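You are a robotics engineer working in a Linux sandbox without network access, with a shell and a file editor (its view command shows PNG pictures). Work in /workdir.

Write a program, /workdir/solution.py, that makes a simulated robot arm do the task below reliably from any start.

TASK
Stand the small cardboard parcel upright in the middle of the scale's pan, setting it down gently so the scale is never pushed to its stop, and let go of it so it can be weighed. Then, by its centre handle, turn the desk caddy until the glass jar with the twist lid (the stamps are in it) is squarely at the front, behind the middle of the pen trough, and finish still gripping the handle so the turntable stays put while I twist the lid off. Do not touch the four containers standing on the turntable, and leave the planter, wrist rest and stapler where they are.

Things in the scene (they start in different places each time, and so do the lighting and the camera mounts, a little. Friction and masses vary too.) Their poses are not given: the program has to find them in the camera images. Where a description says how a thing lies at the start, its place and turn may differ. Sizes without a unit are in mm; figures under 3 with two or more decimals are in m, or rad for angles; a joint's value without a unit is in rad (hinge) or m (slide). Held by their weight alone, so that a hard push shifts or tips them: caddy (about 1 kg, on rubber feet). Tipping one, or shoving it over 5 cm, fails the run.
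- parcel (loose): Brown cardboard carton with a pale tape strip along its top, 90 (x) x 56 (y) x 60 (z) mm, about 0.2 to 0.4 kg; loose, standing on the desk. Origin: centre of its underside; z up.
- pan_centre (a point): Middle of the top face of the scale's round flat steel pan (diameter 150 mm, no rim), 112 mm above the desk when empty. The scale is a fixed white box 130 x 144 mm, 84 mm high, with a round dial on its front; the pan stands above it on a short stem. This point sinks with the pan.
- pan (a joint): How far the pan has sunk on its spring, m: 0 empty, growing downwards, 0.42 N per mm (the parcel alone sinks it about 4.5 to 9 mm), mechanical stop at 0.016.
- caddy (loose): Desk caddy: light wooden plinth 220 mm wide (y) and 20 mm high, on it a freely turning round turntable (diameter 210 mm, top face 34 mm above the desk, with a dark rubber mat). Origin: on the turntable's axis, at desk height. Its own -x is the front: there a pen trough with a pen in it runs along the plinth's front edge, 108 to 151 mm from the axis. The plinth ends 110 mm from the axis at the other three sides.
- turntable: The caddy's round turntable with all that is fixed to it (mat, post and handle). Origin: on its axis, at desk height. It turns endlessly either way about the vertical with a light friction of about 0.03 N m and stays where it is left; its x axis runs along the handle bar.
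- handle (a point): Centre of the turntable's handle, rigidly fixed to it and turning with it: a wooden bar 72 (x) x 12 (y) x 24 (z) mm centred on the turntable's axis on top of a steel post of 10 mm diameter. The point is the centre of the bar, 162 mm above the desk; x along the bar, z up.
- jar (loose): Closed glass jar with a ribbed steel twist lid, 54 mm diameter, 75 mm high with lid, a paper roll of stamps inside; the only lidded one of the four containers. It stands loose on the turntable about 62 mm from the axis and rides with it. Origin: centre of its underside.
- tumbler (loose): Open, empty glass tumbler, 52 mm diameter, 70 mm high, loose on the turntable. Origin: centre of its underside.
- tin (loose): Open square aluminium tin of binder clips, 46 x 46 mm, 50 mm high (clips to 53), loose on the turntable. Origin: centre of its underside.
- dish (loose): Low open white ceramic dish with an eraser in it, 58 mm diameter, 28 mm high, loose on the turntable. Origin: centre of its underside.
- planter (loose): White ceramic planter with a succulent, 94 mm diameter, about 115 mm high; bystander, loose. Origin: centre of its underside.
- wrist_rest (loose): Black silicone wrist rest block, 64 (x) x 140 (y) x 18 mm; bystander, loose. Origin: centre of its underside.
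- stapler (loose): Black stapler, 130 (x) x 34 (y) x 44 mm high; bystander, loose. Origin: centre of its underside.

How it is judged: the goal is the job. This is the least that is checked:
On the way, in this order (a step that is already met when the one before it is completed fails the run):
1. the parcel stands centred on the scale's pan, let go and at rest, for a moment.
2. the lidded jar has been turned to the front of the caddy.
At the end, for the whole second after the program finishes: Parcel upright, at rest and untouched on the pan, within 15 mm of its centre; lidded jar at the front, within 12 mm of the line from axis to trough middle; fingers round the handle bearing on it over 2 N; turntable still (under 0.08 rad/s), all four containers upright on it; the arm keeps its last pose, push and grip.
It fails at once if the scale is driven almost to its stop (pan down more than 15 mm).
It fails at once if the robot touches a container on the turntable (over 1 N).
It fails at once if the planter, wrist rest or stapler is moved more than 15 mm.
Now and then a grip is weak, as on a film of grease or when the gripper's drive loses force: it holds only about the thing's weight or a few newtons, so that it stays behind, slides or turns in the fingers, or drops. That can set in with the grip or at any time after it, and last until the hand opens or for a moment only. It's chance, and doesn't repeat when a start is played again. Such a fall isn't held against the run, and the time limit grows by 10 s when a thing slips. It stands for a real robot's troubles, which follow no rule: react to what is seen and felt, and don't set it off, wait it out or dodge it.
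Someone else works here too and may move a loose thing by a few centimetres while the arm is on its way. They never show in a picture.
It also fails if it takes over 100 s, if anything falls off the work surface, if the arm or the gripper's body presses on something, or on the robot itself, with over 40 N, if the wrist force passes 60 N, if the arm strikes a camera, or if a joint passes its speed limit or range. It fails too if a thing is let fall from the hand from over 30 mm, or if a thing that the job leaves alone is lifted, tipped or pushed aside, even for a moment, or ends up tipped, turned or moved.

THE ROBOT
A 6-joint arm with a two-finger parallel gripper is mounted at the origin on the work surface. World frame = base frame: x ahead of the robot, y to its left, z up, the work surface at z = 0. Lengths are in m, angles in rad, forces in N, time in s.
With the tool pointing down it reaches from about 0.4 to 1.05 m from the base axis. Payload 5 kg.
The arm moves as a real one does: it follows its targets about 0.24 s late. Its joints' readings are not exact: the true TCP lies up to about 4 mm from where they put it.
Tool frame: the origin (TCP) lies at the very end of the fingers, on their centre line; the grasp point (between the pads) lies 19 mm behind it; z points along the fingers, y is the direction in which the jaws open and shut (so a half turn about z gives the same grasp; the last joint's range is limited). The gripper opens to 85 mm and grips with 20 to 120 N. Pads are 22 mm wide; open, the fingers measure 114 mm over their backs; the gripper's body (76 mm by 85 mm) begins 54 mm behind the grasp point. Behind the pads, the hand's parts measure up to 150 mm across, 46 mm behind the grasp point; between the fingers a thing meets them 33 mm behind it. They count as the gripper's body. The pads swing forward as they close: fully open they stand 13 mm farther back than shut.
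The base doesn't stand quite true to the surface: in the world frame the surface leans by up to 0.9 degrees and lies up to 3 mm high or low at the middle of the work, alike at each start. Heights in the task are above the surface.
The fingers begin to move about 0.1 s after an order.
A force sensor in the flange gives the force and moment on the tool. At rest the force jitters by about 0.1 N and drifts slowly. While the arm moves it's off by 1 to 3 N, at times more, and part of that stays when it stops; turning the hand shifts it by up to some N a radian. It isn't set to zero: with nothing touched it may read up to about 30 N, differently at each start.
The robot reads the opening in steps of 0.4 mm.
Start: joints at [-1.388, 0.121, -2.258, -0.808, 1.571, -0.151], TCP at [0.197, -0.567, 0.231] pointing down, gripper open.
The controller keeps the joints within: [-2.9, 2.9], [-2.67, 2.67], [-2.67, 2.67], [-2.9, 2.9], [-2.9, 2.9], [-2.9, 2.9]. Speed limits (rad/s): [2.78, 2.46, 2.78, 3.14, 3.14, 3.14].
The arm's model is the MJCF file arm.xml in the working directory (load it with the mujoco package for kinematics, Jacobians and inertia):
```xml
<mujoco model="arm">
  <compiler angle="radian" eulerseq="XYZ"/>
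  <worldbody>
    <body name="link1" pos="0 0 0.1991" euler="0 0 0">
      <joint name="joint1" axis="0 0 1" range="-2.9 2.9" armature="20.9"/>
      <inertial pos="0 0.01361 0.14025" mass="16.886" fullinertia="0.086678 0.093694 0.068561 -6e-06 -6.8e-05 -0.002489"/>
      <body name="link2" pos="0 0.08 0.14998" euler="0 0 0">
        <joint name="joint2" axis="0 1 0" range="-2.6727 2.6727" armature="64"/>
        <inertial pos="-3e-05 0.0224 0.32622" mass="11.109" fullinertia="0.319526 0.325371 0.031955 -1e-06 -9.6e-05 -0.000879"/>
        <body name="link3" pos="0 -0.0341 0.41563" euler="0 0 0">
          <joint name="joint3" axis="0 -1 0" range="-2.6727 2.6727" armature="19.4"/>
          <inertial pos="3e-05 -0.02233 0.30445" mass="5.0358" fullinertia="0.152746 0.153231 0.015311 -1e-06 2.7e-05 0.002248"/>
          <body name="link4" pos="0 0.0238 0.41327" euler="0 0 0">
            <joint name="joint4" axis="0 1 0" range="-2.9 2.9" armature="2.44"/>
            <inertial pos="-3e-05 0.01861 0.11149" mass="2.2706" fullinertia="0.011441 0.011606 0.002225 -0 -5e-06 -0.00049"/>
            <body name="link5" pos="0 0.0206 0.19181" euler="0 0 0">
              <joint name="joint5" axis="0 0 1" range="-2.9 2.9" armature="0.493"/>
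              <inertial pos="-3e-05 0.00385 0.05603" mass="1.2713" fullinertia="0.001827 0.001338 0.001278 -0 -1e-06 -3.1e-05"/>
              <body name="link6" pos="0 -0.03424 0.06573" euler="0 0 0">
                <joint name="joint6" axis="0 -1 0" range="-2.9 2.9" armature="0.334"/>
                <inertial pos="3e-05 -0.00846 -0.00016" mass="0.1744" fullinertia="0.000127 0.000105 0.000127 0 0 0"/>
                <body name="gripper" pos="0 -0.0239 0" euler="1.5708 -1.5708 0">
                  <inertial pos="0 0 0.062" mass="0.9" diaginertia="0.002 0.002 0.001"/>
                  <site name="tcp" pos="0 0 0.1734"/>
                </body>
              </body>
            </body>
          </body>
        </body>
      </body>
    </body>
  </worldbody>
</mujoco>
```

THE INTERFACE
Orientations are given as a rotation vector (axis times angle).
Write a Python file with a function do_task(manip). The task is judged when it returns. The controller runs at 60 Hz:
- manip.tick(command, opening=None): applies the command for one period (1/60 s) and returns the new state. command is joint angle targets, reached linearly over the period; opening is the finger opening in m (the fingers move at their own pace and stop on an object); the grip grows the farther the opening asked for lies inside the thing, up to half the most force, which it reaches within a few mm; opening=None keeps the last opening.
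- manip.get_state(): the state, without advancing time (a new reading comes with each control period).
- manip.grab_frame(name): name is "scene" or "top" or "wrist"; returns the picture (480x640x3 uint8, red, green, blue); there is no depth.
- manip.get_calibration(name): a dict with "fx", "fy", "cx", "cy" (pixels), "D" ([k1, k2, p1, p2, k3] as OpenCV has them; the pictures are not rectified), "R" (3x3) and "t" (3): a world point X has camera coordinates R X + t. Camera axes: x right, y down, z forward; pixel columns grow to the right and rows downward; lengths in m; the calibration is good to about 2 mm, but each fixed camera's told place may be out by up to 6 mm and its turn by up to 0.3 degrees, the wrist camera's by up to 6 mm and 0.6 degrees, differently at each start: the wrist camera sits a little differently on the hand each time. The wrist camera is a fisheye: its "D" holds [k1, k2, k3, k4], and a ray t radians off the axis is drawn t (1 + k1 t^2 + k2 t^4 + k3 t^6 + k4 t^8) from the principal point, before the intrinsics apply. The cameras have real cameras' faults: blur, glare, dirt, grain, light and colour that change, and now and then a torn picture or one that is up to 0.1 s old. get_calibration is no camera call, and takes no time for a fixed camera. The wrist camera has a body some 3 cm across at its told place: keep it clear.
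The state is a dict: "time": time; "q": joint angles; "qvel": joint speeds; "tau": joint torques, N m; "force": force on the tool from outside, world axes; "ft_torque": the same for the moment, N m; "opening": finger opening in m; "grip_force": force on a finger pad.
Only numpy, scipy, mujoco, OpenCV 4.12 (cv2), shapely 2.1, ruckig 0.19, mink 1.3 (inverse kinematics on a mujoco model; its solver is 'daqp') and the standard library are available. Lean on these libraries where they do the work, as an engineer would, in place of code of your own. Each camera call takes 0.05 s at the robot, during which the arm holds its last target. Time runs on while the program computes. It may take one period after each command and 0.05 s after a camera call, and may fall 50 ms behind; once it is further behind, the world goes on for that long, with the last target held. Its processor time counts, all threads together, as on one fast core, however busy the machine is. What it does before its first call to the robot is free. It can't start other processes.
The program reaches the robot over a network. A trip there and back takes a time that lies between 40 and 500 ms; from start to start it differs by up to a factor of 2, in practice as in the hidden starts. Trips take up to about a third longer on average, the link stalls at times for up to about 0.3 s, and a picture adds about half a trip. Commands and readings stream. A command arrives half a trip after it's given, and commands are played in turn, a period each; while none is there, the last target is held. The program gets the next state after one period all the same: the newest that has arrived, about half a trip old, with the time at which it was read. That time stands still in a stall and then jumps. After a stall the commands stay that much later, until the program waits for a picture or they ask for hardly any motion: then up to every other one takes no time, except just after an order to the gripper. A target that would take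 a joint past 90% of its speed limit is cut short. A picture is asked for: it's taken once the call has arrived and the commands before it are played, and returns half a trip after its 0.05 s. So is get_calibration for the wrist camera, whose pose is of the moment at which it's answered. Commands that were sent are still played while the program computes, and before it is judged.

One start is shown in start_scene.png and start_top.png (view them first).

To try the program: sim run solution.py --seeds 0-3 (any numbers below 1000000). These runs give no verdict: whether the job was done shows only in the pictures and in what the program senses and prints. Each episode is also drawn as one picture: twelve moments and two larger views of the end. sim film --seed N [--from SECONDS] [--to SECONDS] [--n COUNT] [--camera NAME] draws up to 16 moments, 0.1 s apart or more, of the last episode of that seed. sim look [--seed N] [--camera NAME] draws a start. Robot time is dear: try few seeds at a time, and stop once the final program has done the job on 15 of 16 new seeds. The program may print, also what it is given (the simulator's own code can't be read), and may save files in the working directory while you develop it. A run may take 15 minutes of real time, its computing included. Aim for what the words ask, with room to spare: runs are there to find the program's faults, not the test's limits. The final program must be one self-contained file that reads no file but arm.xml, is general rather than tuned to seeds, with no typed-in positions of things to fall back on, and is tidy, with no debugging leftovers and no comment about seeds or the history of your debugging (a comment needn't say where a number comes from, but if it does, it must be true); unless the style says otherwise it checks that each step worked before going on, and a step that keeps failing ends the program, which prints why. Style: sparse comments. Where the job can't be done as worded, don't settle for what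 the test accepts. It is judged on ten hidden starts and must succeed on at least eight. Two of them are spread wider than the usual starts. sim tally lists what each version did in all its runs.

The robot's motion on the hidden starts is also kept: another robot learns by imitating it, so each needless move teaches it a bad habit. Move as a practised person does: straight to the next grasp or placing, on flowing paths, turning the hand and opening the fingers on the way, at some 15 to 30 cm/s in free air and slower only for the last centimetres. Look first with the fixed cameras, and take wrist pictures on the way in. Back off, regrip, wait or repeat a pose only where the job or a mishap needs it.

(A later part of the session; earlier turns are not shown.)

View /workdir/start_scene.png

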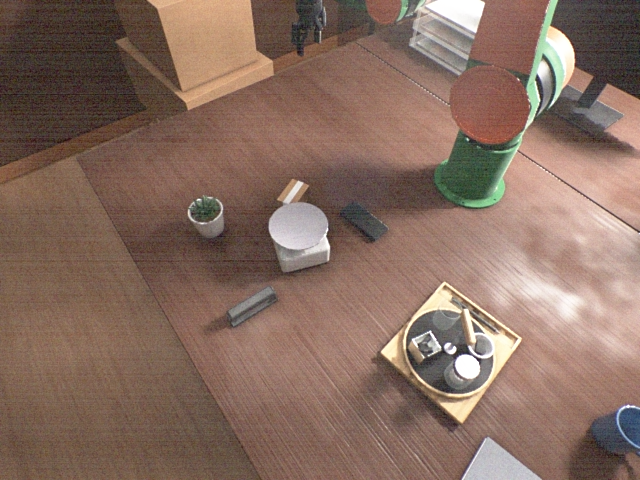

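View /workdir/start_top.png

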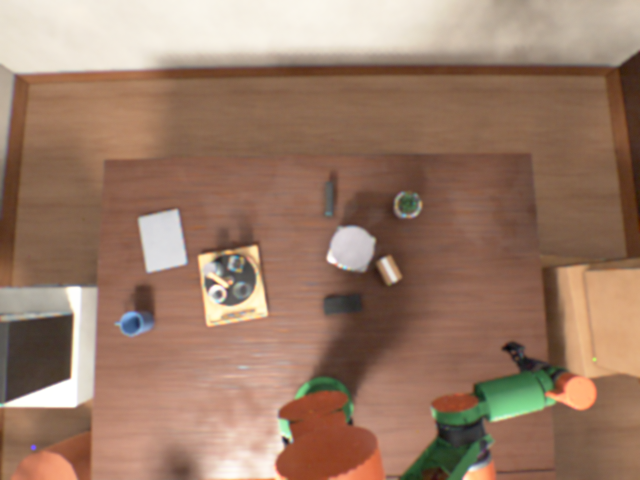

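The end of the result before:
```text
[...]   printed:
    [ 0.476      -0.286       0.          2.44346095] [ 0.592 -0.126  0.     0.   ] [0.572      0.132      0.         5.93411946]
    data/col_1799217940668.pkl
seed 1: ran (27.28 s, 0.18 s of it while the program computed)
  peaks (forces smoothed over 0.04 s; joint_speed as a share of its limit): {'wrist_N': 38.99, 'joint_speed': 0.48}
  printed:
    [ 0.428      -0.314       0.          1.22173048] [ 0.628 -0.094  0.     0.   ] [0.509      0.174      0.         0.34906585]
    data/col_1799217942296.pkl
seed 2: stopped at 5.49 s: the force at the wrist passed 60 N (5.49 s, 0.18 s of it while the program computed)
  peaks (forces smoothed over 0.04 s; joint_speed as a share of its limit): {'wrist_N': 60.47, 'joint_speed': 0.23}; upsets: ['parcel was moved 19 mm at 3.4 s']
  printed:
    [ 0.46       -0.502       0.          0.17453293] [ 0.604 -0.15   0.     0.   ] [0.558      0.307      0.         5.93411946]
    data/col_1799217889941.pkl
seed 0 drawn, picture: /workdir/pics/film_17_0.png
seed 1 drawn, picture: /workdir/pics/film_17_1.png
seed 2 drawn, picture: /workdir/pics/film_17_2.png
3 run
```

```bash
cd /workdir; cat > dev/show.py <<'E'
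import sys,pickle,cv2,numpy as np
d=pickle.load(open(sys.argv[1],'rb'))
im=[p['img'] for p in d['pics'] if p['name']=='wrist']
while len(im)%3: im.append(im[0]*0)
cv2.imwrite(sys.argv[2],np.vstack([np.hstack(im[i:i+3]) for i in range(0,len(im),3)])[...,::-1])
E
python dev/show.py data/col_1799217940668.pkl pics/a.png; python dev/show.py data/col_1799217942296.pkl pics/b.png; python -c "import matplotlib; print(matplotlib.__version__)"
```

View /workdir/pics/a.png

View /workdir/pics/b.png

View /workdir/pics/film_17_1.png

```text
Traceback (most recent call last):
  File "<string>", line 1, in <module>
    import matplotlib; print(matplotlib.__version__)
    ^^^^^^^^^^^^^^^^^
ModuleNotFoundError: No module named 'matplotlib'
```

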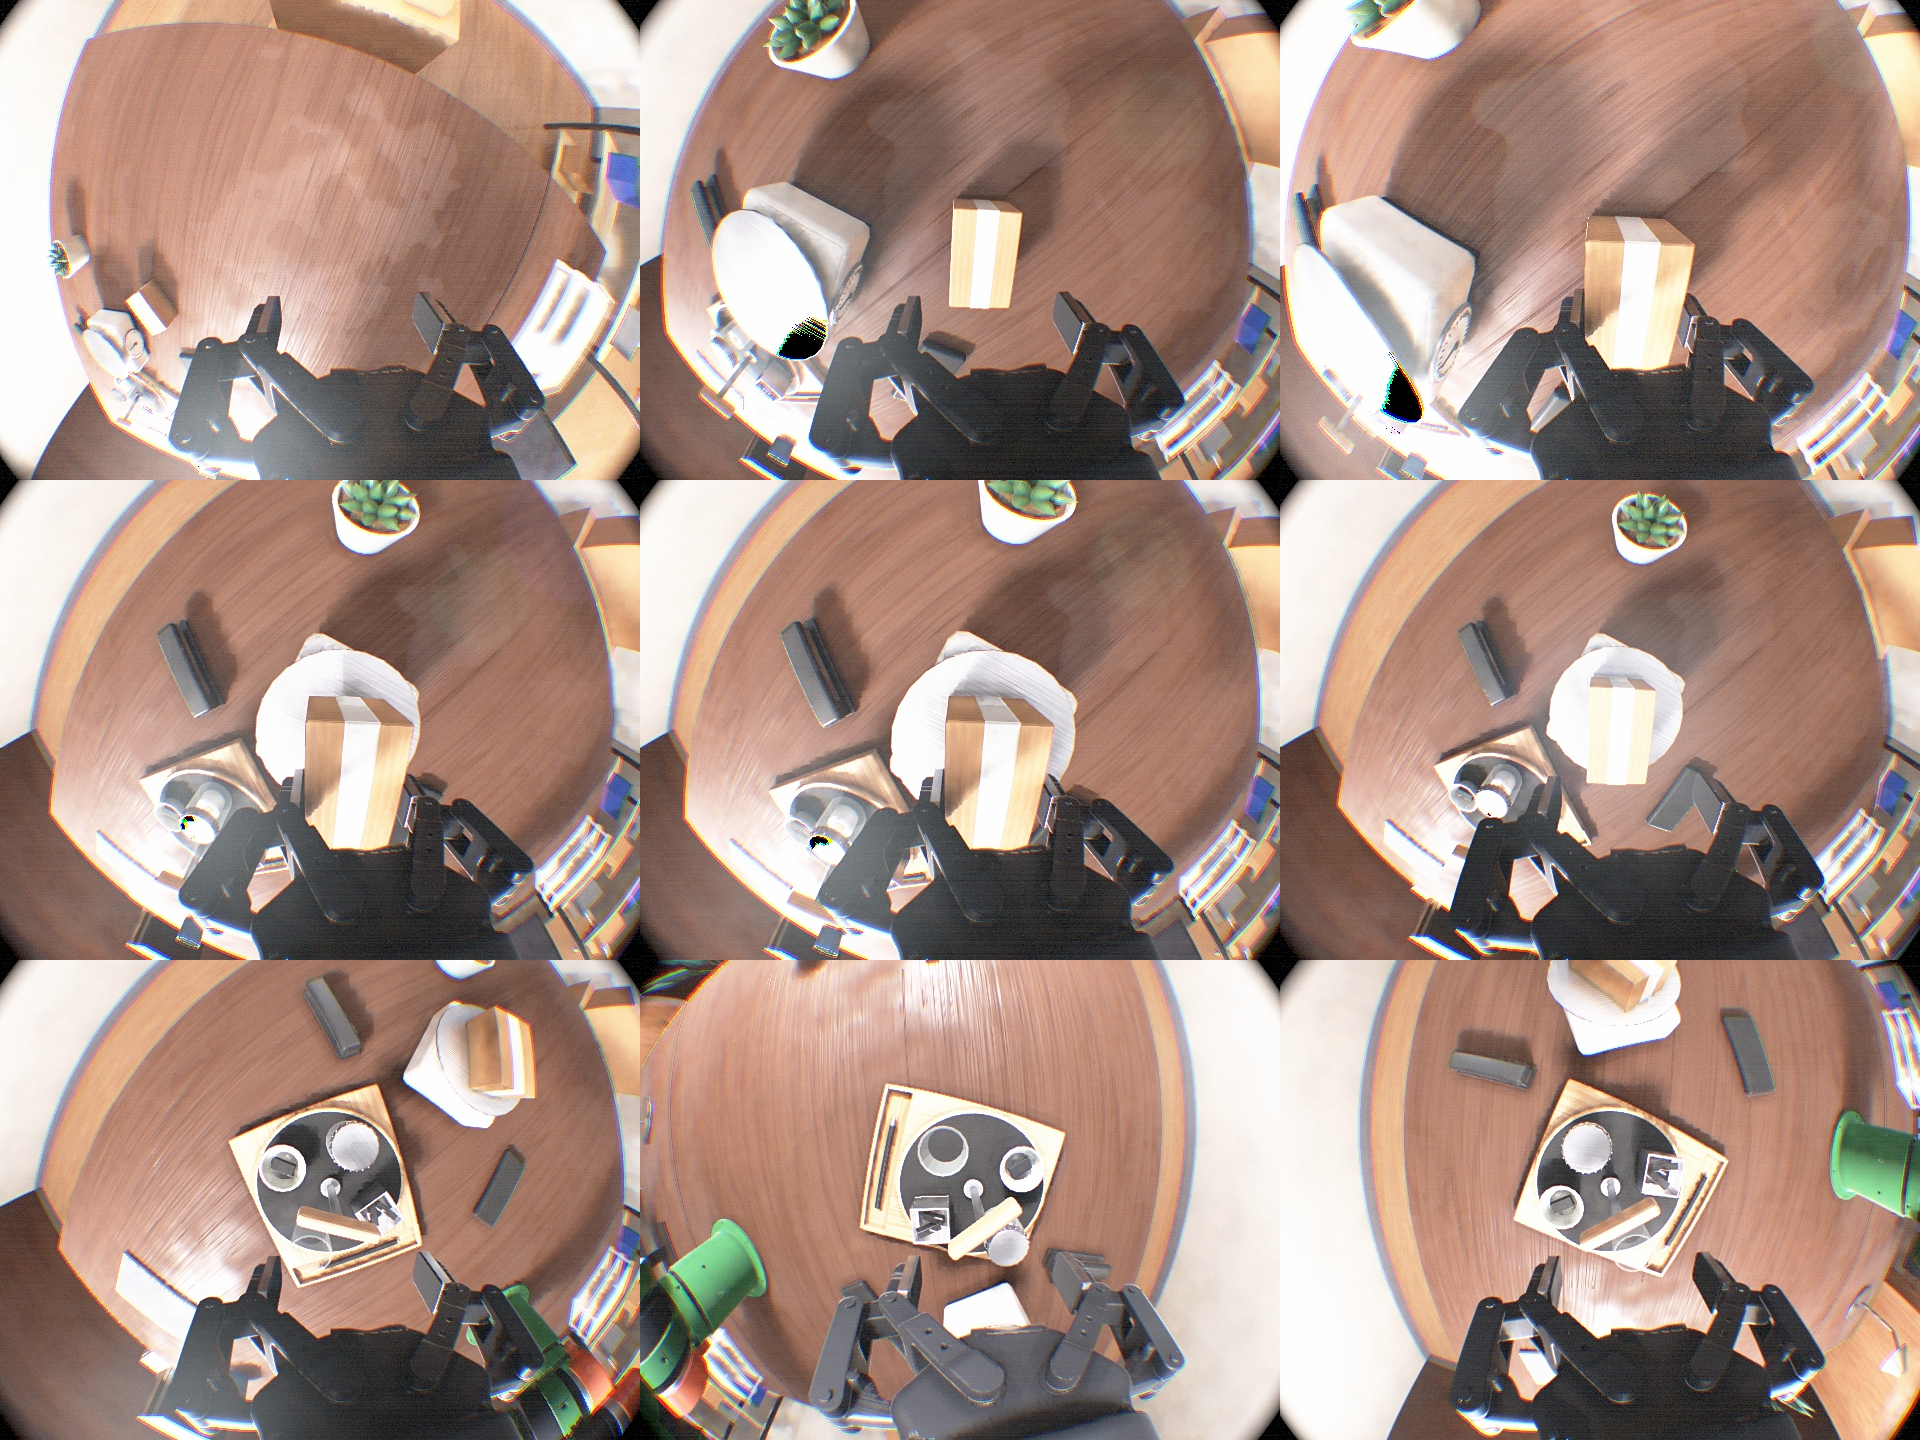

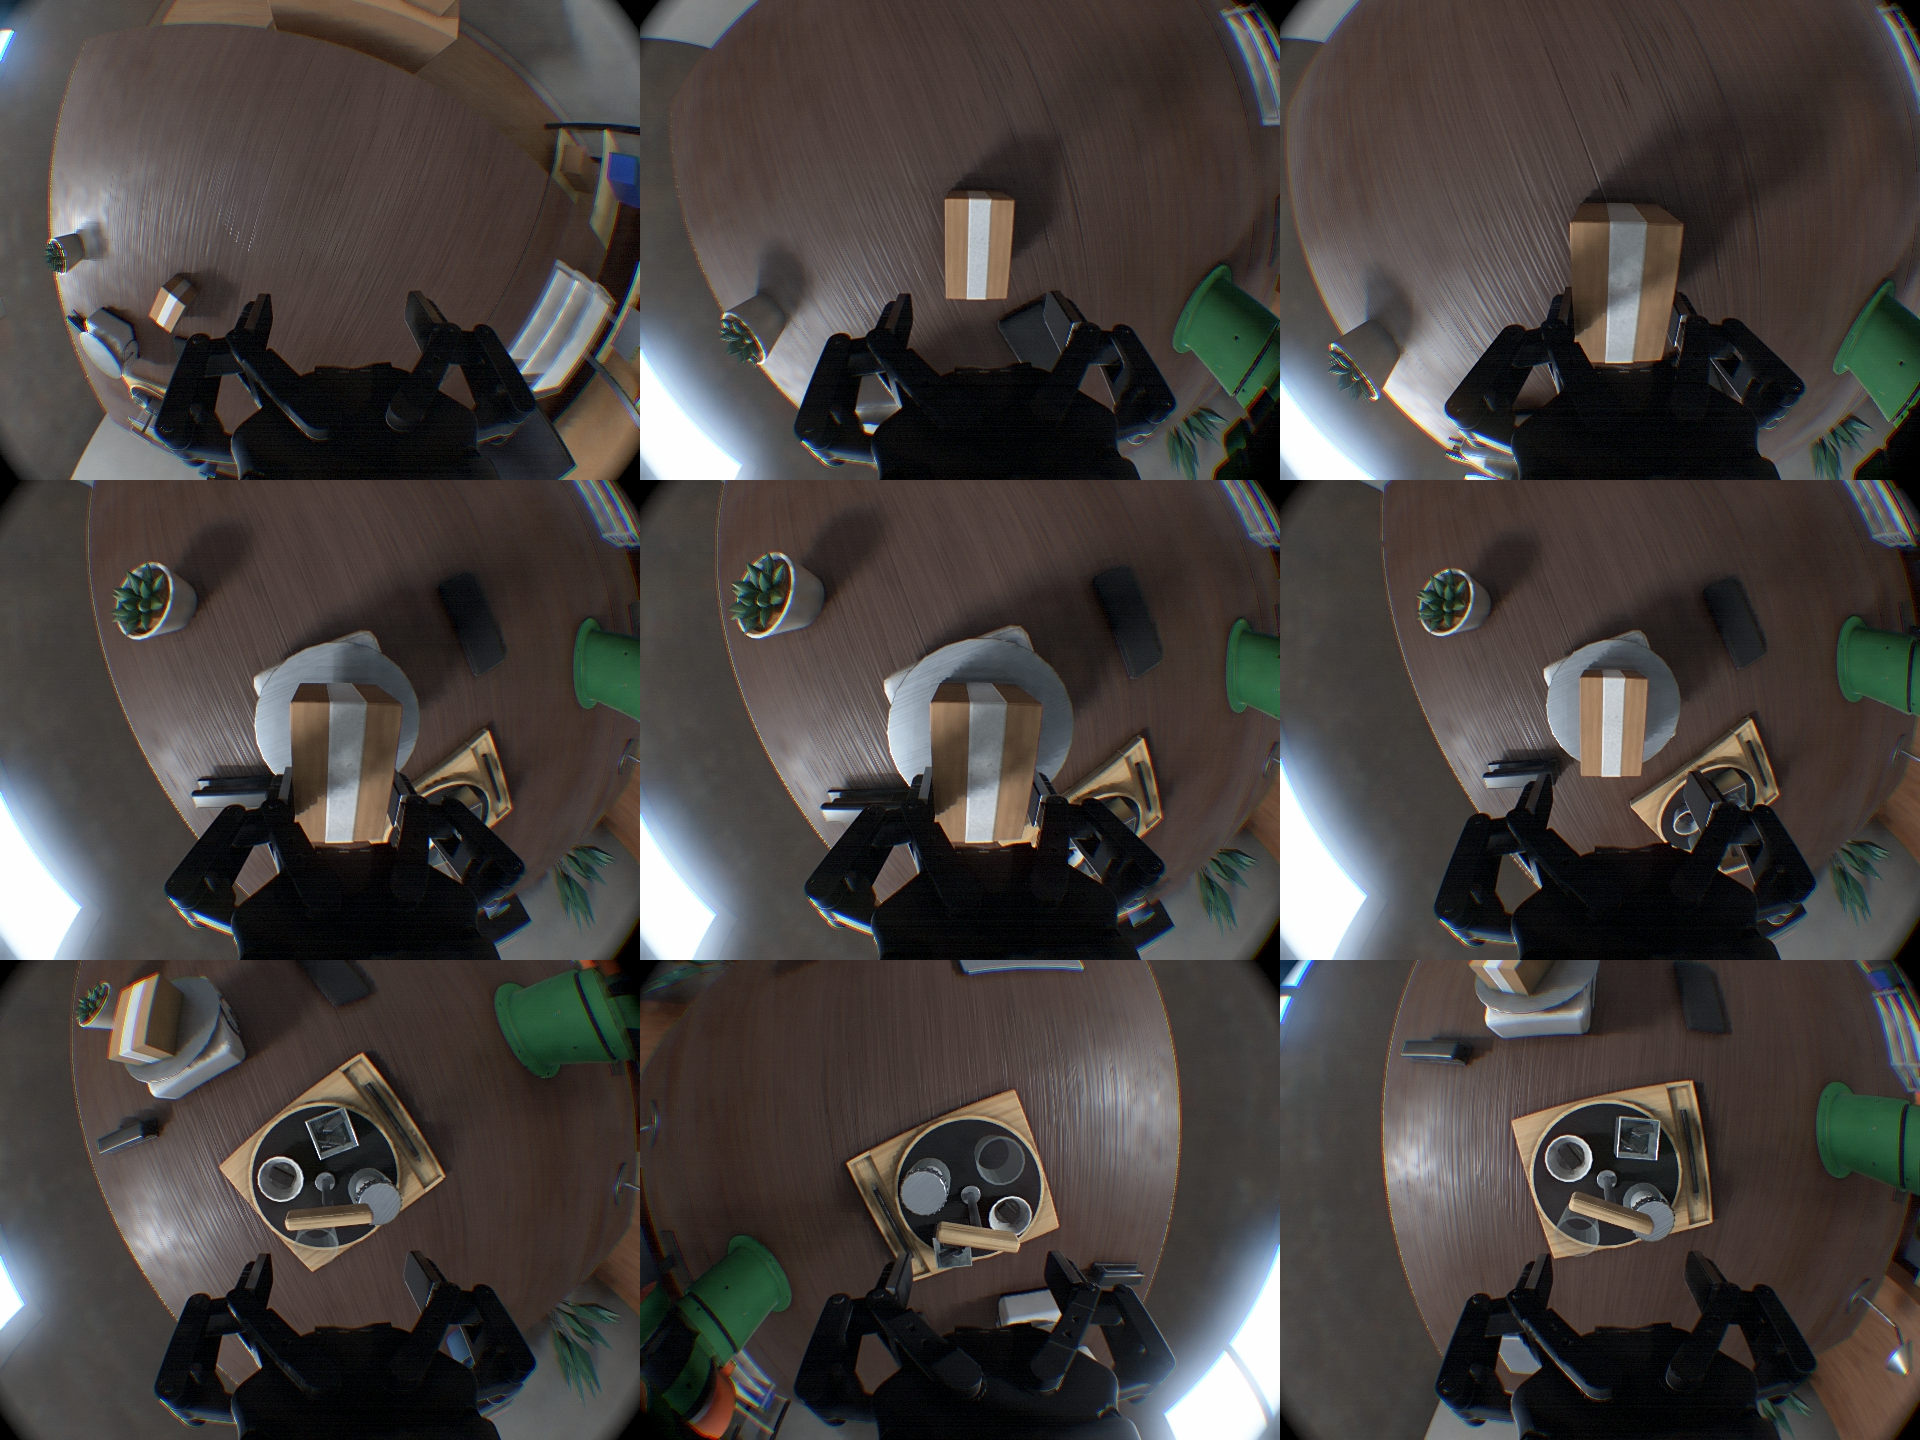

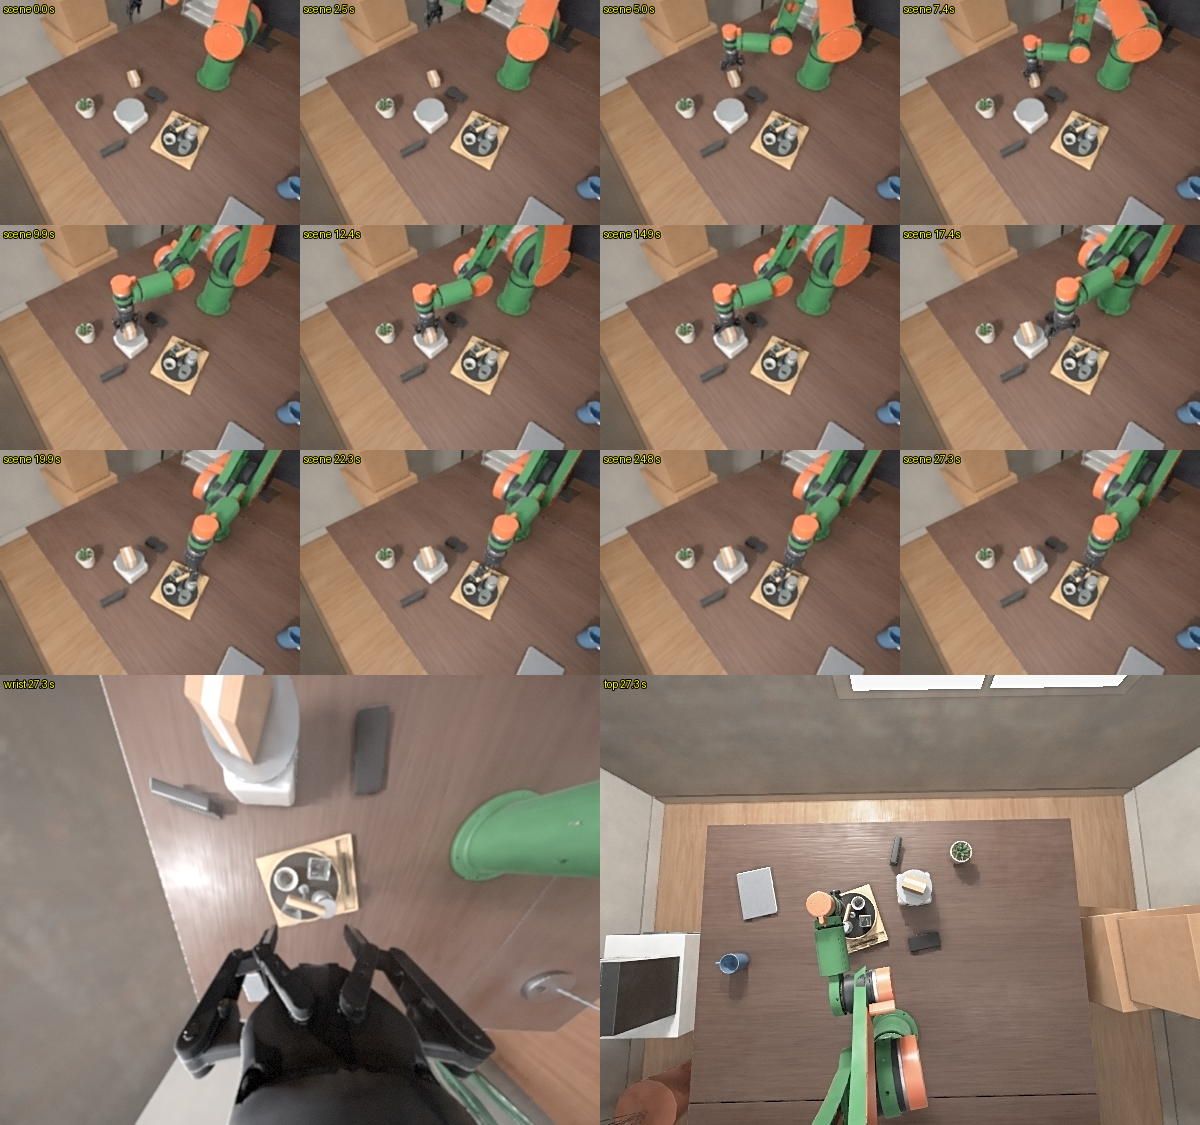

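```bash
cd /workdir; cat > dev/lg.py <<'E'
import sys,pickle,numpy as np,mujoco
np.set_printoptions(precision=2,suppress=True,linewidth=200)
d=pickle.load(open(sys.argv[1],'rb'));a,b,st=map(float,sys.argv[2:5])
m=mujoco.MjModel.from_xml_path('arm.xml');D=mujoco.MjData(m)
def fk(q): D.qpos[:]=q;mujoco.mj_kinematics(m,D);return D.site_xpos[0]*1000
f0=d['log'][0][2]['force'];t0=d['log'][0][2]['ft_torque'];pk={p['k'] for p in d['pics']}
for k,(q,o,s) in enumerate(d['log']):
  if a<=s['time']<=b and (k%st==0 or k in pk or k+1 in pk):
    c=fk(q);p=fk(s['q'])
    print('P' if k in pk else ' ','%.2f'%s['time'],np.round(c,1),np.round(p-c,1),'q6 %.2f'%s['q'][5],'F',s['force']-f0,'Mz %.3f'%(s['ft_torque']-t0)[2],'o %.1f %.1f g %.1f'%(o*1000,s['opening']*1000,s['grip_force']))
E
python dev/lg.py data/col_1799217942296.pkl 0 16.5 6; python dev/lg.py data/col_1799217889941.pkl 2.5 6 10
```

```text
P 1.47 [ 196.6 -566.8  231.1] [-0.  -0.   0.2] q6 -0.15 F [0. 0. 0.] Mz 0.000 o 85.0 85.3 g 0.0
  1.56 [ 197.2 -566.1  231. ] [-0.7 -0.7  0.3] q6 -0.15 F [-0.31 -0.2   0.02] Mz -0.005 o 85.0 85.3 g 0.0
  1.67 [ 201.8 -561.   230.3] [-5.3 -5.8  0.9] q6 -0.15 F [-0.   -0.13  0.01] Mz -0.023 o 85.0 85.3 g 0.0
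  1.75 [ 211.5 -550.5  229.1] [-14.9 -16.3   2.2] q6 -0.15 F [-0.1  -0.14  0.07] Mz 0.009 o 85.0 85.3 g 0.0
  1.83 [ 226.2 -534.5  227.1] [-29.6 -32.3   4.2] q6 -0.15 F [-0.15 -0.2  -0.13] Mz -0.015 o 85.0 85.0 g 0.0
  1.97 [ 243.6 -515.4  224.7] [-45.9 -51.1   7.1] q6 -0.14 F [-0.49  0.26  0.55] Mz -0.001 o 85.0 85.0 g 0.0
  2.06 [ 261.3 -496.1  222.4] [-59.8 -66.7   9. ] q6 -0.12 F [-1.37 -0.66  0.04] Mz 0.000 o 85.0 85.0 g 0.0
  2.14 [ 279.  -476.8  220. ] [-71.4 -78.9   9.9] q6 -0.09 F [-0.73  1.11 -0.53] Mz 0.017 o 85.0 85.0 g 0.0
  2.27 [ 296.6 -457.5  217.6] [-74.7 -82.5  10.2] q6 -0.02 F [ 0.55 -0.69  0.86] Mz 0.008 o 85.0 85.0 g 0.0
  2.37 [ 314.3 -438.2  215.3] [-77.5 -85.9  10.9] q6 0.05 F [0.25 0.1  0.61] Mz 0.015 o 85.0 85.0 g 0.0
  2.44 [ 331.9 -418.9  212.9] [-83.6 -92.7  12. ] q6 0.11 F [-1.59 -1.44  0.16] Mz 0.020 o 85.0 85.0 g 0.0
  2.52 [ 349.6 -399.6  210.5] [-89.2 -99.2  13. ] q6 0.17 F [-1.23 -0.17  2.03] Mz 0.035 o 85.0 85.0 g 0.0
  2.67 [ 367.3 -380.4  208.2] [-81.5 -91.1  12. ] q6 0.31 F [-1.1  -0.49  2.01] Mz 0.030 o 85.0 85.0 g 0.0
  2.77 [ 384.9 -361.1  205.8] [-81.8 -91.5  12.1] q6 0.40 F [-2.51 -0.61  1.06] Mz 0.041 o 85.0 85.0 g 0.0
  2.86 [ 402.4 -342.   201.4] [-83.1 -93.   14.3] q6 0.49 F [-0.43 -0.39 -0.99] Mz 0.054 o 85.0 85.0 g 0.0
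  2.97 [ 417.8 -325.2  188.8] [-79.5 -89.1  24.4] q6 0.60 F [-3.21 -0.98  0.2 ] Mz 0.053 o 85.0 85.0 g 0.0
  3.07 [ 426.5 -315.6  165.4] [-70.6 -79.4  45.5] q6 0.70 F [-3.04 -1.21 -0.65] Mz 0.062 o 85.0 85.0 g 0.0
  3.17 [ 428.  -314.   138.5] [-54.3 -62.   70.7] q6 0.80 F [-2.45 -0.82  0.39] Mz 0.066 o 85.0 85.0 g 0.0
  3.26 [ 428.  -314.   117.2] [-38.  -45.2  89.6] q6 0.89 F [-1.48 -0.03 -0.55] Mz 0.091 o 85.0 85.0 g 0.0
  3.36 [ 428.  -314.   104.3] [-21.1 -29.   95.9] q6 0.97 F [-4.24 -0.67  0.59] Mz 0.089 o 85.0 85.0 g 0.0
  3.47 [ 428.  -314.   100.1] [ -7.7 -16.   83.7] q6 1.04 F [-2.19 -0.18  1.48] Mz 0.077 o 85.0 85.0 g 0.0
  3.57 [ 428. -314.  100.] [-2.2 -8.2 60.3] q6 1.08 F [-3.76 -0.93 -1.71] Mz 0.083 o 85.0 85.0 g 0.0
  3.67 [ 428. -314.  100.] [-0.9 -3.5 36.3] q6 1.10 F [-3.48 -0.41 -1.44] Mz 0.102 o 85.0 85.0 g 0.0
  3.76 [ 428. -314.  100.] [-0.9 -1.  18.9] q6 1.11 F [-1.84 -0.3  -1.55] Mz 0.083 o 85.0 85.0 g 0.0
  3.87 [ 428. -314.  100.] [-1.2  0.6  6.1] q6 1.11 F [-3.23 -0.84 -1.32] Mz 0.083 o 85.0 85.0 g 0.0
  3.90 [ 428. -314.  100.] [-1.2  0.8  4. ] q6 1.11 F [-3.53 -0.72 -0.64] Mz 0.077 o 85.0 85.0 g 0.0
P 4.29 [ 428. -314.  100.] [ 1.  -1.1  3.4] q6 1.12 F [-2.79 -0.58  0.18] Mz 0.068 o 85.0 85.0 g 0.0
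  4.33 [ 428. -314.  100.] [ 0.8 -1.   2.8] q6 1.12 F [-2.91 -0.76 -0.  ] Mz 0.097 o 85.0 85.0 g 0.0
  4.42 [ 428.  -314.    97.4] [ 0.2 -0.3  3.6] q6 1.12 F [-3.08 -1.42  0.11] Mz 0.070 o 85.0 85.0 g 0.0
  4.52 [ 428.  -314.    87.4] [-0.  -0.  12.8] q6 1.12 F [-2.65 -1.16 -0.17] Mz 0.086 o 85.0 85.0 g 0.0
  4.62 [ 428.  -314.    69.6] [-0.   0.  30.5] q6 1.12 F [-2.85 -1.16 -0.18] Mz 0.084 o 85.0 85.0 g 0.0
  4.72 [ 428. -314.   50.] [ 0.1 -0.1 50.1] q6 1.12 F [-2.87 -1.08 -0.01] Mz 0.070 o 85.0 85.0 g 0.0
  4.83 [ 428.  -314.    38.1] [ 0.6 -0.6 60.8] q6 1.12 F [-2.72 -0.86  0.99] Mz 0.099 o 85.0 85.0 g 0.0
  4.92 [ 428.  -314.    31.6] [ 0.8 -0.7 61.6] q6 1.12 F [-3.3  -0.85  0.25] Mz 0.104 o 85.0 85.0 g 0.0
  5.03 [ 428.  -314.    25.6] [ 0.8 -0.7 53.4] q6 1.12 F [-3.27 -1.5   1.65] Mz 0.080 o 85.0 85.0 g 0.0
  5.12 [ 428.  -314.    22.1] [-0.1  0.1 40.5] q6 1.12 F [-2.01 -1.68  0.78] Mz 0.095 o 85.0 85.0 g 0.0
  5.23 [ 428. -314.   22.] [-1.9  2.  22.5] q6 1.12 F [-2.29  0.75 -1.1 ] Mz 0.062 o 85.0 85.0 g 0.0
  5.30 [ 428. -314.   22.] [-2.5  2.6 14.9] q6 1.12 F [-3.25 -1.51  0.01] Mz 0.078 o 85.0 85.0 g 0.0
  5.42 [ 428. -314.   22.] [-2.2  2.3  6.3] q6 1.12 F [-2.91 -1.3  -0.69] Mz 0.097 o 40.0 85.0 g 0.0
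  5.53 [ 428. -314.   22.] [-1.4  1.5  2.7] q6 1.12 F [-2.45 -0.97  0.33] Mz 0.078 o 40.0 85.0 g 0.0
  5.62 [ 428. -314.   22.] [-0.6  0.7  1.7] q6 1.12 F [-3.26 -0.5  -0.06] Mz 0.092 o 40.0 85.0 g 0.0
  5.73 [ 428. -314.   22.] [ 0.3 -0.2  2. ] q6 1.12 F [-3.21 -0.51  0.25] Mz 0.077 o 40.0 80.5 g 0.0
  5.83 [ 428. -314.   22.] [ 0.5 -0.5  2. ] q6 1.12 F [-3.05 -1.    0.34] Mz 0.080 o 40.0 67.2 g 0.0
  5.92 [ 428. -314.   22.] [ 0.7 -0.6  1.9] q6 1.12 F [-14.8   11.    44.52] Mz -0.056 o 40.0 55.3 g 54.4
  6.03 [ 428. -314.   22.] [ 0.9 -0.8  2. ] q6 1.12 F [-13.26  10.14  37.57] Mz -0.023 o 40.0 54.9 g 61.7
  6.12 [ 428. -314.   22.] [ 0.9 -0.8  2. ] q6 1.12 F [-13.87  11.12  35.82] Mz -0.013 o 40.0 54.9 g 61.7
  6.22 [ 428. -314.   22.] [ 0.9 -0.9  2. ] q6 1.12 F [-13.87  11.09  35.78] Mz -0.021 o 40.0 54.9 g 61.7
  6.30 [ 428. -314.   22.] [ 0.9 -0.8  2. ] q6 1.12 F [-13.79  11.01  35.76] Mz -0.021 o 40.0 54.9 g 61.7
  6.43 [ 428. -314.   22.] [ 0.9 -0.8  2. ] q6 1.12 F [-13.71  11.33  35.95] Mz -0.015 o 40.0 54.9 g 61.7
  6.53 [ 428. -314.   22.] [ 0.9 -0.8  2. ] q6 1.12 F [-14.05  11.2   34.99] Mz -0.022 o 40.0 54.9 g 61.6
  6.58 [ 428. -314.   22.] [ 0.9 -0.9  2. ] q6 1.12 F [-14.15  11.22  35.25] Mz -0.012 o 40.0 54.9 g 61.6
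  6.72 [ 428. -314.   22.] [ 0.9 -0.8  2. ] q6 1.12 F [-13.9   11.01  35.32] Mz -0.016 o 40.0 54.9 g 61.6
  6.77 [ 428. -314.   22.] [ 0.9 -0.9  2. ] q6 1.12 F [-13.91  11.1   35.2 ] Mz -0.024 o 40.0 54.9 g 61.6
P 7.14 [ 428. -314.   22.] [ 0.9 -0.8  2. ] q6 1.12 F [-13.86  11.07  35.11] Mz -0.038 o 40.0 54.9 g 61.6
  7.17 [ 428. -314.   22.] [ 0.9 -0.8  1.9] q6 1.12 F [-13.83  11.2   35.09] Mz -0.018 o 40.0 54.9 g 61.6
  7.28 [ 428.  -314.    24.6] [ 0.9 -0.8 -0.6] q6 1.12 F [-13.77  11.17  35.1 ] Mz 0.013 o 40.0 54.9 g 61.6
  7.38 [ 428.  -314.    34.6] [  0.9  -0.8 -10.6] q6 1.12 F [-13.92  11.22  35.17] Mz -0.012 o 40.0 54.9 g 61.6
  7.49 [ 428.  -314.    52.6] [  0.9  -0.9 -28.6] q6 1.12 F [-13.92  11.13  35.01] Mz -0.024 o 40.0 54.9 g 61.6
  7.60 [ 428. -314.   78.] [  0.9  -0.8 -54. ] q6 1.12 F [-6.98  4.13 22.2 ] Mz -0.007 o 40.0 54.9 g 60.0
  7.69 [ 428.1 -313.8  106. ] [  0.3  -0.5 -81.4] q6 1.12 F [-3.14 -1.28 -3.13] Mz 0.103 o 40.0 54.9 g 63.5
  7.79 [ 431.5 -310.2  133.2] [  -3.8   -3.4 -103.6] q6 1.12 F [-3.41 -1.7  -2.48] Mz 0.090 o 40.0 54.9 g 63.5
  7.90 [ 442.7 -297.8  154.6] [ -15.6  -15.2 -111.8] q6 1.12 F [-3.3  -0.85 -3.19] Mz 0.093 o 40.0 54.9 g 63.5
  7.97 [ 460.1 -278.7  163.9] [ -32.5  -34.8 -107.6] q6 1.12 F [-2.29 -0.3  -2.3 ] Mz 0.077 o 40.0 54.9 g 63.5
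  8.08 [ 478.9 -258.   165. ] [-50.7 -55.9 -85.3] q6 1.12 F [-3.76 -0.73 -2.81] Mz 0.103 o 40.0 54.9 g 63.5
  8.20 [ 497.7 -237.3  165. ] [-66.2 -75.4 -54.9] q6 1.12 F [-3.09  0.23 -3.68] Mz 0.077 o 40.0 54.9 g 63.5
  8.30 [ 516.5 -216.6  165. ] [-77.7 -89.3 -29.5] q6 1.15 F [-4.97 -0.04 -0.57] Mz 0.081 o 40.0 54.9 g 63.5
  8.40 [ 535.4 -195.9  165. ] [-83.6 -97.6 -10.1] q6 1.18 F [-2.41 -1.73 -0.38] Mz 0.080 o 40.0 54.9 g 63.5
  8.49 [ 554.2 -175.2  165. ] [ -88.  -102.8   -1.1] q6 1.22 F [-2.41 -0.89 -2.53] Mz 0.103 o 40.0 54.9 g 63.5
  8.58 [ 573.1 -154.4  165. ] [ -91.7 -105.4    1.1] q6 1.26 F [-2.86  0.11 -2.8 ] Mz 0.073 o 40.0 54.9 g 63.5
  8.69 [ 591.9 -133.7  165. ] [ -92.  -103.8    1.1] q6 1.31 F [-3.41 -1.29 -3.88] Mz 0.094 o 40.0 54.9 g 63.5
  8.80 [ 608.9 -115.   165. ] [ -89.5 -100.3    1.2] q6 1.37 F [-2.48 -2.02 -2.69] Mz 0.081 o 40.0 54.9 g 63.5
  8.90 [ 620.8 -101.9  165. ] [-82.8 -92.9   1.4] q6 1.41 F [-4.11 -2.2  -4.37] Mz 0.085 o 40.0 54.9 g 63.5
  8.95 [627.  -95.1 165. ] [-79.6 -89.4   1.5] q6 1.44 F [-3.96 -0.9  -3.37] Mz 0.099 o 40.0 54.9 g 63.5
  9.10 [628. -94. 165.] [-52.6 -59.6   1.7] q6 1.51 F [-3.18 -2.   -2.73] Mz 0.105 o 40.0 54.9 g 63.5
  9.20 [628. -94. 165.] [-35.  -40.1   1.6] q6 1.55 F [-1.51 -0.26 -1.13] Mz 0.086 o 40.0 54.9 g 63.5
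  9.30 [628. -94. 165.] [-20.3 -23.8   1.4] q6 1.58 F [-1.49  0.5  -2.26] Mz 0.094 o 40.0 54.9 g 63.5
  9.39 [628. -94. 165.] [-11.  -13.1   1. ] q6 1.60 F [-2.92 -0.49 -3.42] Mz 0.089 o 40.0 54.9 g 63.5
  9.49 [628. -94. 165.] [-5.6 -6.5  0.3] q6 1.61 F [-2.53 -0.35 -3.25] Mz 0.094 o 40.0 54.9 g 63.5
P 9.87 [628. -94. 165.] [-0.7 -1.3  0.7] q6 1.63 F [-3.01 -1.21 -2.25] Mz 0.085 o 40.0 54.9 g 63.5
  9.94 [628.  -94.  164.6] [-0.4 -0.9  0.8] q6 1.63 F [-3.37 -1.05 -2.6 ] Mz 0.082 o 40.0 54.9 g 63.5
  10.07 [628.  -94.  162.8] [-0.3 -0.4  2.2] q6 1.63 F [-2.95 -1.24 -2.42] Mz 0.092 o 40.0 54.9 g 63.5
  10.18 [628.  -94.  160.8] [-0.2 -0.2  4.2] q6 1.63 F [-2.92 -1.05 -2.17] Mz 0.081 o 40.0 54.9 g 63.5
  10.28 [628.  -94.  158.8] [-0.1 -0.1  6.1] q6 1.63 F [-2.7  -1.42 -2.34] Mz 0.075 o 40.0 54.9 g 63.5
  10.37 [628.  -94.  156.8] [-0.2 -0.   7.7] q6 1.63 F [-2.92 -1.33 -2.3 ] Mz 0.096 o 40.0 54.9 g 63.5
  10.47 [628.  -94.  154.8] [ 0.1 -0.1  8.9] q6 1.63 F [-2.69 -1.14 -2.11] Mz 0.073 o 40.0 54.9 g 63.5
  10.57 [628.  -94.  152.8] [ 0.4 -0.1  9.7] q6 1.63 F [-2.82 -0.76 -2.64] Mz 0.080 o 40.0 54.9 g 63.5
  10.68 [628.  -94.  150.8] [ 0.7 -0.2 10. ] q6 1.63 F [-2.99 -1.18 -2.32] Mz 0.101 o 40.0 54.9 g 63.5
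  10.78 [628.  -94.  148.8] [ 0.9 -0.3 10. ] q6 1.63 F [-2.46 -0.28 -2.33] Mz 0.089 o 40.0 54.9 g 63.5
  10.88 [628.  -94.  146.8] [ 0.6 -0.2  9.8] q6 1.63 F [-2.42 -1.01 -2.29] Mz 0.097 o 40.0 54.9 g 63.5
  10.96 [628.  -94.  144.8] [ 0.3 -0.1 10.2] q6 1.63 F [-2.62 -0.59 -1.65] Mz 0.090 o 40.0 54.9 g 63.5
  11.07 [628.  -94.  142.8] [ 0.1 -0.   9.7] q6 1.63 F [-2.98 -0.71 -1.79] Mz 0.085 o 40.0 54.9 g 63.5
  11.18 [628.  -94.  140.8] [ 0.1 -0.1  9.8] q6 1.63 F [-2.81 -1.06 -2.06] Mz 0.092 o 40.0 54.9 g 63.5
  11.28 [628.  -94.  138.8] [ 0.1 -0.   9.6] q6 1.63 F [-2.75 -0.99 -2.2 ] Mz 0.076 o 40.0 54.9 g 63.5
  11.38 [628.  -94.  136.8] [0.1 0.  9.7] q6 1.63 F [-2.21 -0.77 -2.  ] Mz 0.082 o 40.0 54.9 g 63.5
  11.48 [628.  -94.  134.8] [-0.   0.   9.5] q6 1.63 F [-2.54 -1.11 -2.31] Mz 0.088 o 40.0 54.9 g 63.5
  11.58 [628.  -94.  132.8] [ 0.  -0.   9.5] q6 1.63 F [-2.66 -0.84 -2.21] Mz 0.086 o 40.0 54.9 g 63.5
  11.66 [628.  -94.  130.8] [ 0.  -0.  10.1] q6 1.63 F [-2.86 -1.5  -2.27] Mz 0.081 o 40.0 54.9 g 63.5
  11.72 [628.  -94.  128.8] [ 0.  -0.  10.7] q6 1.63 F [-2.93 -1.53 -2.25] Mz 0.096 o 40.0 54.9 g 63.5
  11.85 [628. -94. 128.] [ 0.1 -0.   9. ] q6 1.63 F [-3.32 -1.1  -0.8 ] Mz 0.079 o 40.0 54.9 g 63.6
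  11.93 [628. -94. 128.] [ 0.1 -0.   7.6] q6 1.63 F [-2.73 -0.75 -0.47] Mz 0.064 o 40.0 54.9 g 63.7
  12.07 [628. -94. 128.] [ 0.1 -0.1  4.7] q6 1.63 F [-2.63 -0.15  0.11] Mz 0.076 o 40.0 54.9 g 63.8
  12.18 [628. -94. 128.] [ 0.1 -0.   2.7] q6 1.63 F [-2.62  0.15  1.29] Mz 0.097 o 40.0 54.9 g 63.9
  12.28 [628. -94. 128.] [ 0.1 -0.   1.1] q6 1.63 F [-1.63 -0.58  1.88] Mz 0.104 o 40.0 54.9 g 63.9
  12.38 [628. -94. 128.] [ 0.1 -0.   0.5] q6 1.63 F [-2.71 -0.32  2.08] Mz 0.102 o 40.0 54.9 g 64.0
  12.47 [628. -94. 128.] [ 0.1 -0.   0.4] q6 1.63 F [-2.66 -0.16  2.5 ] Mz 0.101 o 40.0 54.9 g 64.0
  12.55 [628. -94. 128.] [ 0.1 -0.   0.5] q6 1.63 F [-2.9  -0.02  2.52] Mz 0.089 o 40.0 54.9 g 64.0
  12.67 [628. -94. 128.] [ 0.1 -0.   0.4] q6 1.63 F [-3.17  0.11  2.67] Mz 0.091 o 40.0 54.9 g 64.0
  12.77 [628. -94. 128.] [ 0.1 -0.   0.3] q6 1.63 F [-2.46 -0.33  2.81] Mz 0.113 o 40.0 54.9 g 64.0
  12.84 [628. -94. 128.] [0.  0.  0.1] q6 1.63 F [-1.62 -0.51  2.56] Mz 0.125 o 40.0 54.9 g 64.0
  12.89 [628. -94. 128.] [0.  0.  0.1] q6 1.63 F [-1.53 -0.98  2.51] Mz 0.115 o 40.0 54.9 g 64.0
P 13.31 [628. -94. 128.] [ 0.  -0.   0.1] q6 1.63 F [-1.4  -1.22  2.68] Mz 0.116 o 56.0 54.9 g 64.0
  13.37 [628. -94. 128.] [0. 0. 0.] q6 1.63 F [-1.28 -1.15  2.75] Mz 0.142 o 59.0 54.9 g 64.0
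  13.46 [628. -94. 128.] [0.  0.  0.1] q6 1.63 F [-1.3  -1.09  2.61] Mz 0.121 o 63.4 54.9 g 64.0
  13.58 [628. -94. 128.] [ 0.  -0.   0.1] q6 1.63 F [-1.67 -1.24  2.65] Mz 0.108 o 67.9 54.9 g 64.0
  13.68 [628. -94. 128.] [-0. -0.  0.] q6 1.63 F [-2.86 -0.95  0.77] Mz 0.079 o 72.4 57.5 g 0.0
  13.78 [628. -94. 128.] [-0.1  0.  -0.1] q6 1.63 F [-2.86 -0.88  0.52] Mz 0.072 o 76.8 62.0 g 0.0
  13.89 [628. -94. 128.] [-0.1  0.  -0.2] q6 1.63 F [-2.66 -0.86  0.3 ] Mz 0.089 o 81.3 66.4 g 0.0
  13.99 [628. -94. 128.] [-0.1 -0.  -0.2] q6 1.63 F [-2.54 -0.85  0.48] Mz 0.087 o 85.0 70.9 g 0.0
  14.03 [628. -94. 128.] [-0.1  0.  -0.2] q6 1.63 F [-2.69 -0.62  0.3 ] Mz 0.074 o 85.0 72.7 g 0.0
  14.18 [628. -94. 128.] [-0.1  0.  -0.2] q6 1.63 F [-2.75 -0.79  0.49] Mz 0.082 o 85.0 79.0 g 0.0
  14.29 [628. -94. 128.] [-0.1  0.  -0.2] q6 1.63 F [-2.64 -0.53  0.62] Mz 0.058 o 85.0 84.2 g 0.0
  14.37 [628. -94. 128.] [-0.1  0.  -0.2] q6 1.63 F [-2.82 -0.81  0.26] Mz 0.088 o 85.0 85.0 g 0.0
  14.48 [628. -94. 128.] [-0.1  0.  -0.2] q6 1.63 F [-2.89 -0.7   0.24] Mz 0.081 o 85.0 85.0 g 0.0
  14.57 [628. -94. 129.] [-0.1  0.  -1.2] q6 1.63 F [-3.02 -0.94  0.43] Mz 0.078 o 85.0 85.0 g 0.0
  14.68 [628.  -94.  136.4] [-0.1  0.  -8.6] q6 1.63 F [-2.82 -0.8   0.35] Mz 0.068 o 85.0 85.0 g 0.0
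  14.76 [628.  -94.  151.7] [ -0.1   0.  -23.9] q6 1.63 F [-2.78 -0.61  0.27] Mz 0.070 o 85.0 85.0 g 0.0
  14.88 [628.  -94.  174.7] [ -0.1   0.  -46.9] q6 1.63 F [-2.71 -0.77  0.32] Mz 0.070 o 85.0 85.0 g 0.0
  14.99 [628.  -94.  197.8] [ -0.7   0.2 -70.2] q6 1.63 F [-2.6  -1.06  0.28] Mz 0.067 o 85.0 85.0 g 0.0
  15.09 [628. -94. 213.] [ -1.9   0.6 -82.8] q6 1.63 F [-2.66 -1.74 -0.19] Mz 0.082 o 85.0 85.0 g 0.0
  15.18 [628.  -94.  219.5] [ -2.9   0.9 -80.9] q6 1.63 F [-2.93 -1.18 -2.25] Mz 0.086 o 85.0 85.0 g 0.0
  15.23 [628. -94. 220.] [ -2.9   0.9 -73.7] q6 1.63 F [-3.62 -0.54 -2.06] Mz 0.091 o 85.0 85.0 g 0.0
  15.37 [628. -94. 220.] [ -1.2   0.4 -45.8] q6 1.63 F [-1.84 -2.35 -0.17] Mz 0.068 o 85.0 85.0 g 0.0
  15.49 [628. -94. 220.] [  0.7  -0.2 -19.6] q6 1.63 F [-2.86 -1.36  0.65] Mz 0.093 o 85.0 85.0 g 0.0
  15.53 [628. -94. 220.] [  1.1  -0.3 -13. ] q6 1.63 F [-3.21 -0.2   0.61] Mz 0.094 o 85.0 85.0 g 0.0
  15.68 [628. -94. 220.] [ 1.  -0.3 -2. ] q6 1.63 F [-3.18 -0.75  0.31] Mz 0.081 o 85.0 85.0 g 0.0
P 16.08 [628. -94. 220.] [-0.5  0.2 -2.5] q6 1.63 F [-3.31 -1.55 -0.44] Mz 0.069 o 85.0 85.0 g 0.0
  16.18 [627.6 -93.1 220. ] [ 0.2 -0.9 -1.2] q6 1.63 F [-3.38 -0.79  0.01] Mz 0.080 o 85.0 85.0 g 0.0
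  16.28 [624.6 -86.4 219.7] [ 3.3 -7.6 -0. ] q6 1.63 F [-3.01 -0.86 -0.29] Mz 0.076 o 85.0 85.0 g 0.0
  16.35 [618.4 -72.4 219.2] [  9.5 -21.6   0.6] q6 1.63 F [-3.09 -1.   -0.17] Mz 0.083 o 85.0 85.0 g 0.0
  16.48 [609.  -51.1 218.4] [ 19.  -42.7   1.5] q6 1.63 F [-3.25 -1.29 -0.25] Mz 0.069 o 85.0 85.0 g 0.0
  2.51 [ 378.  -522.2  209.7] [-93.  -23.3  11.5] q6 -0.47 F [0.41 0.49 0.62] Mz -0.020 o 85.0 85.0 g 0.0
  2.69 [ 410.4 -514.2  205.8] [-91.  -22.8  11.3] q6 -0.60 F [-0.92  0.53 -0.74] Mz -0.022 o 85.0 85.0 g 0.0
  2.86 [ 441.8 -506.5  195.7] [-90.3 -22.6  17.6] q6 -0.72 F [-0.9   1.92 -0.59] Mz -0.061 o 85.0 85.0 g 0.0
  3.04 [ 459.2 -502.2  159.3] [-72.2 -18.2  49.8] q6 -0.85 F [0.68 0.43 0.85] Mz -0.076 o 85.0 85.0 g 0.0
  3.20 [ 460.  -502.   119.2] [-42.3 -11.3  85.4] q6 -0.97 F [-1.15  1.08  1.01] Mz -0.077 o 85.0 85.0 g 0.0
  3.36 [ 460.  -502.   100.9] [-15.7  -6.4  88.4] q6 -1.06 F [-0.04  1.49  2.04] Mz -0.087 o 85.0 85.0 g 0.0
  3.48 [ 460. -502.  100.] [-4.8 -3.4 62.6] q6 -1.11 F [-0.61  2.43  0.76] Mz -0.079 o 85.0 85.0 g 0.0
  3.69 [ 460. -502.  100.] [-1.3  0.7 16.5] q6 -1.13 F [-0.58  1.2   0.23] Mz -0.072 o 85.0 85.0 g 0.0
  3.88 [ 460. -502.  100.] [-0.7  0.8  2.9] q6 -1.13 F [-0.69  2.45  0.36] Mz -0.085 o 85.0 85.0 g 0.0
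P 4.26 [ 460. -502.  100.] [ 0.4 -0.8  2.3] q6 -1.14 F [0.24 1.99 0.47] Mz -0.074 o 85.0 85.0 g 0.0
  4.41 [ 460.  -502.    96.3] [ 0.1 -0.2  4.1] q6 -1.14 F [0.04 2.03 0.54] Mz -0.052 o 85.0 85.0 g 0.0
  4.56 [ 460. -502.   73.] [ 0.1 -0.2 27.3] q6 -1.14 F [0.2  2.25 0.75] Mz -0.076 o 85.0 85.0 g 0.0
  4.72 [ 460. -502.   43.] [ 0.3 -0.4 57. ] q6 -1.14 F [0.51 1.94 1.3 ] Mz -0.073 o 85.0 85.0 g 0.0
  4.91 [ 460.  -502.    30.6] [ 0.9 -1.1 58.8] q6 -1.14 F [-0.64  1.4   0.48] Mz -0.059 o 85.0 85.0 g 0.0
  5.08 [ 460.  -502.    22.3] [-0.6  1.  41. ] q6 -1.14 F [-0.03  2.07 -1.54] Mz -0.091 o 85.0 85.0 g 0.0
  5.23 [ 460. -502.   22.] [-0.5  0.9 26.9] q6 -1.14 F [-0.43  2.2  -0.15] Mz -0.072 o 85.0 85.0 g 0.0
```

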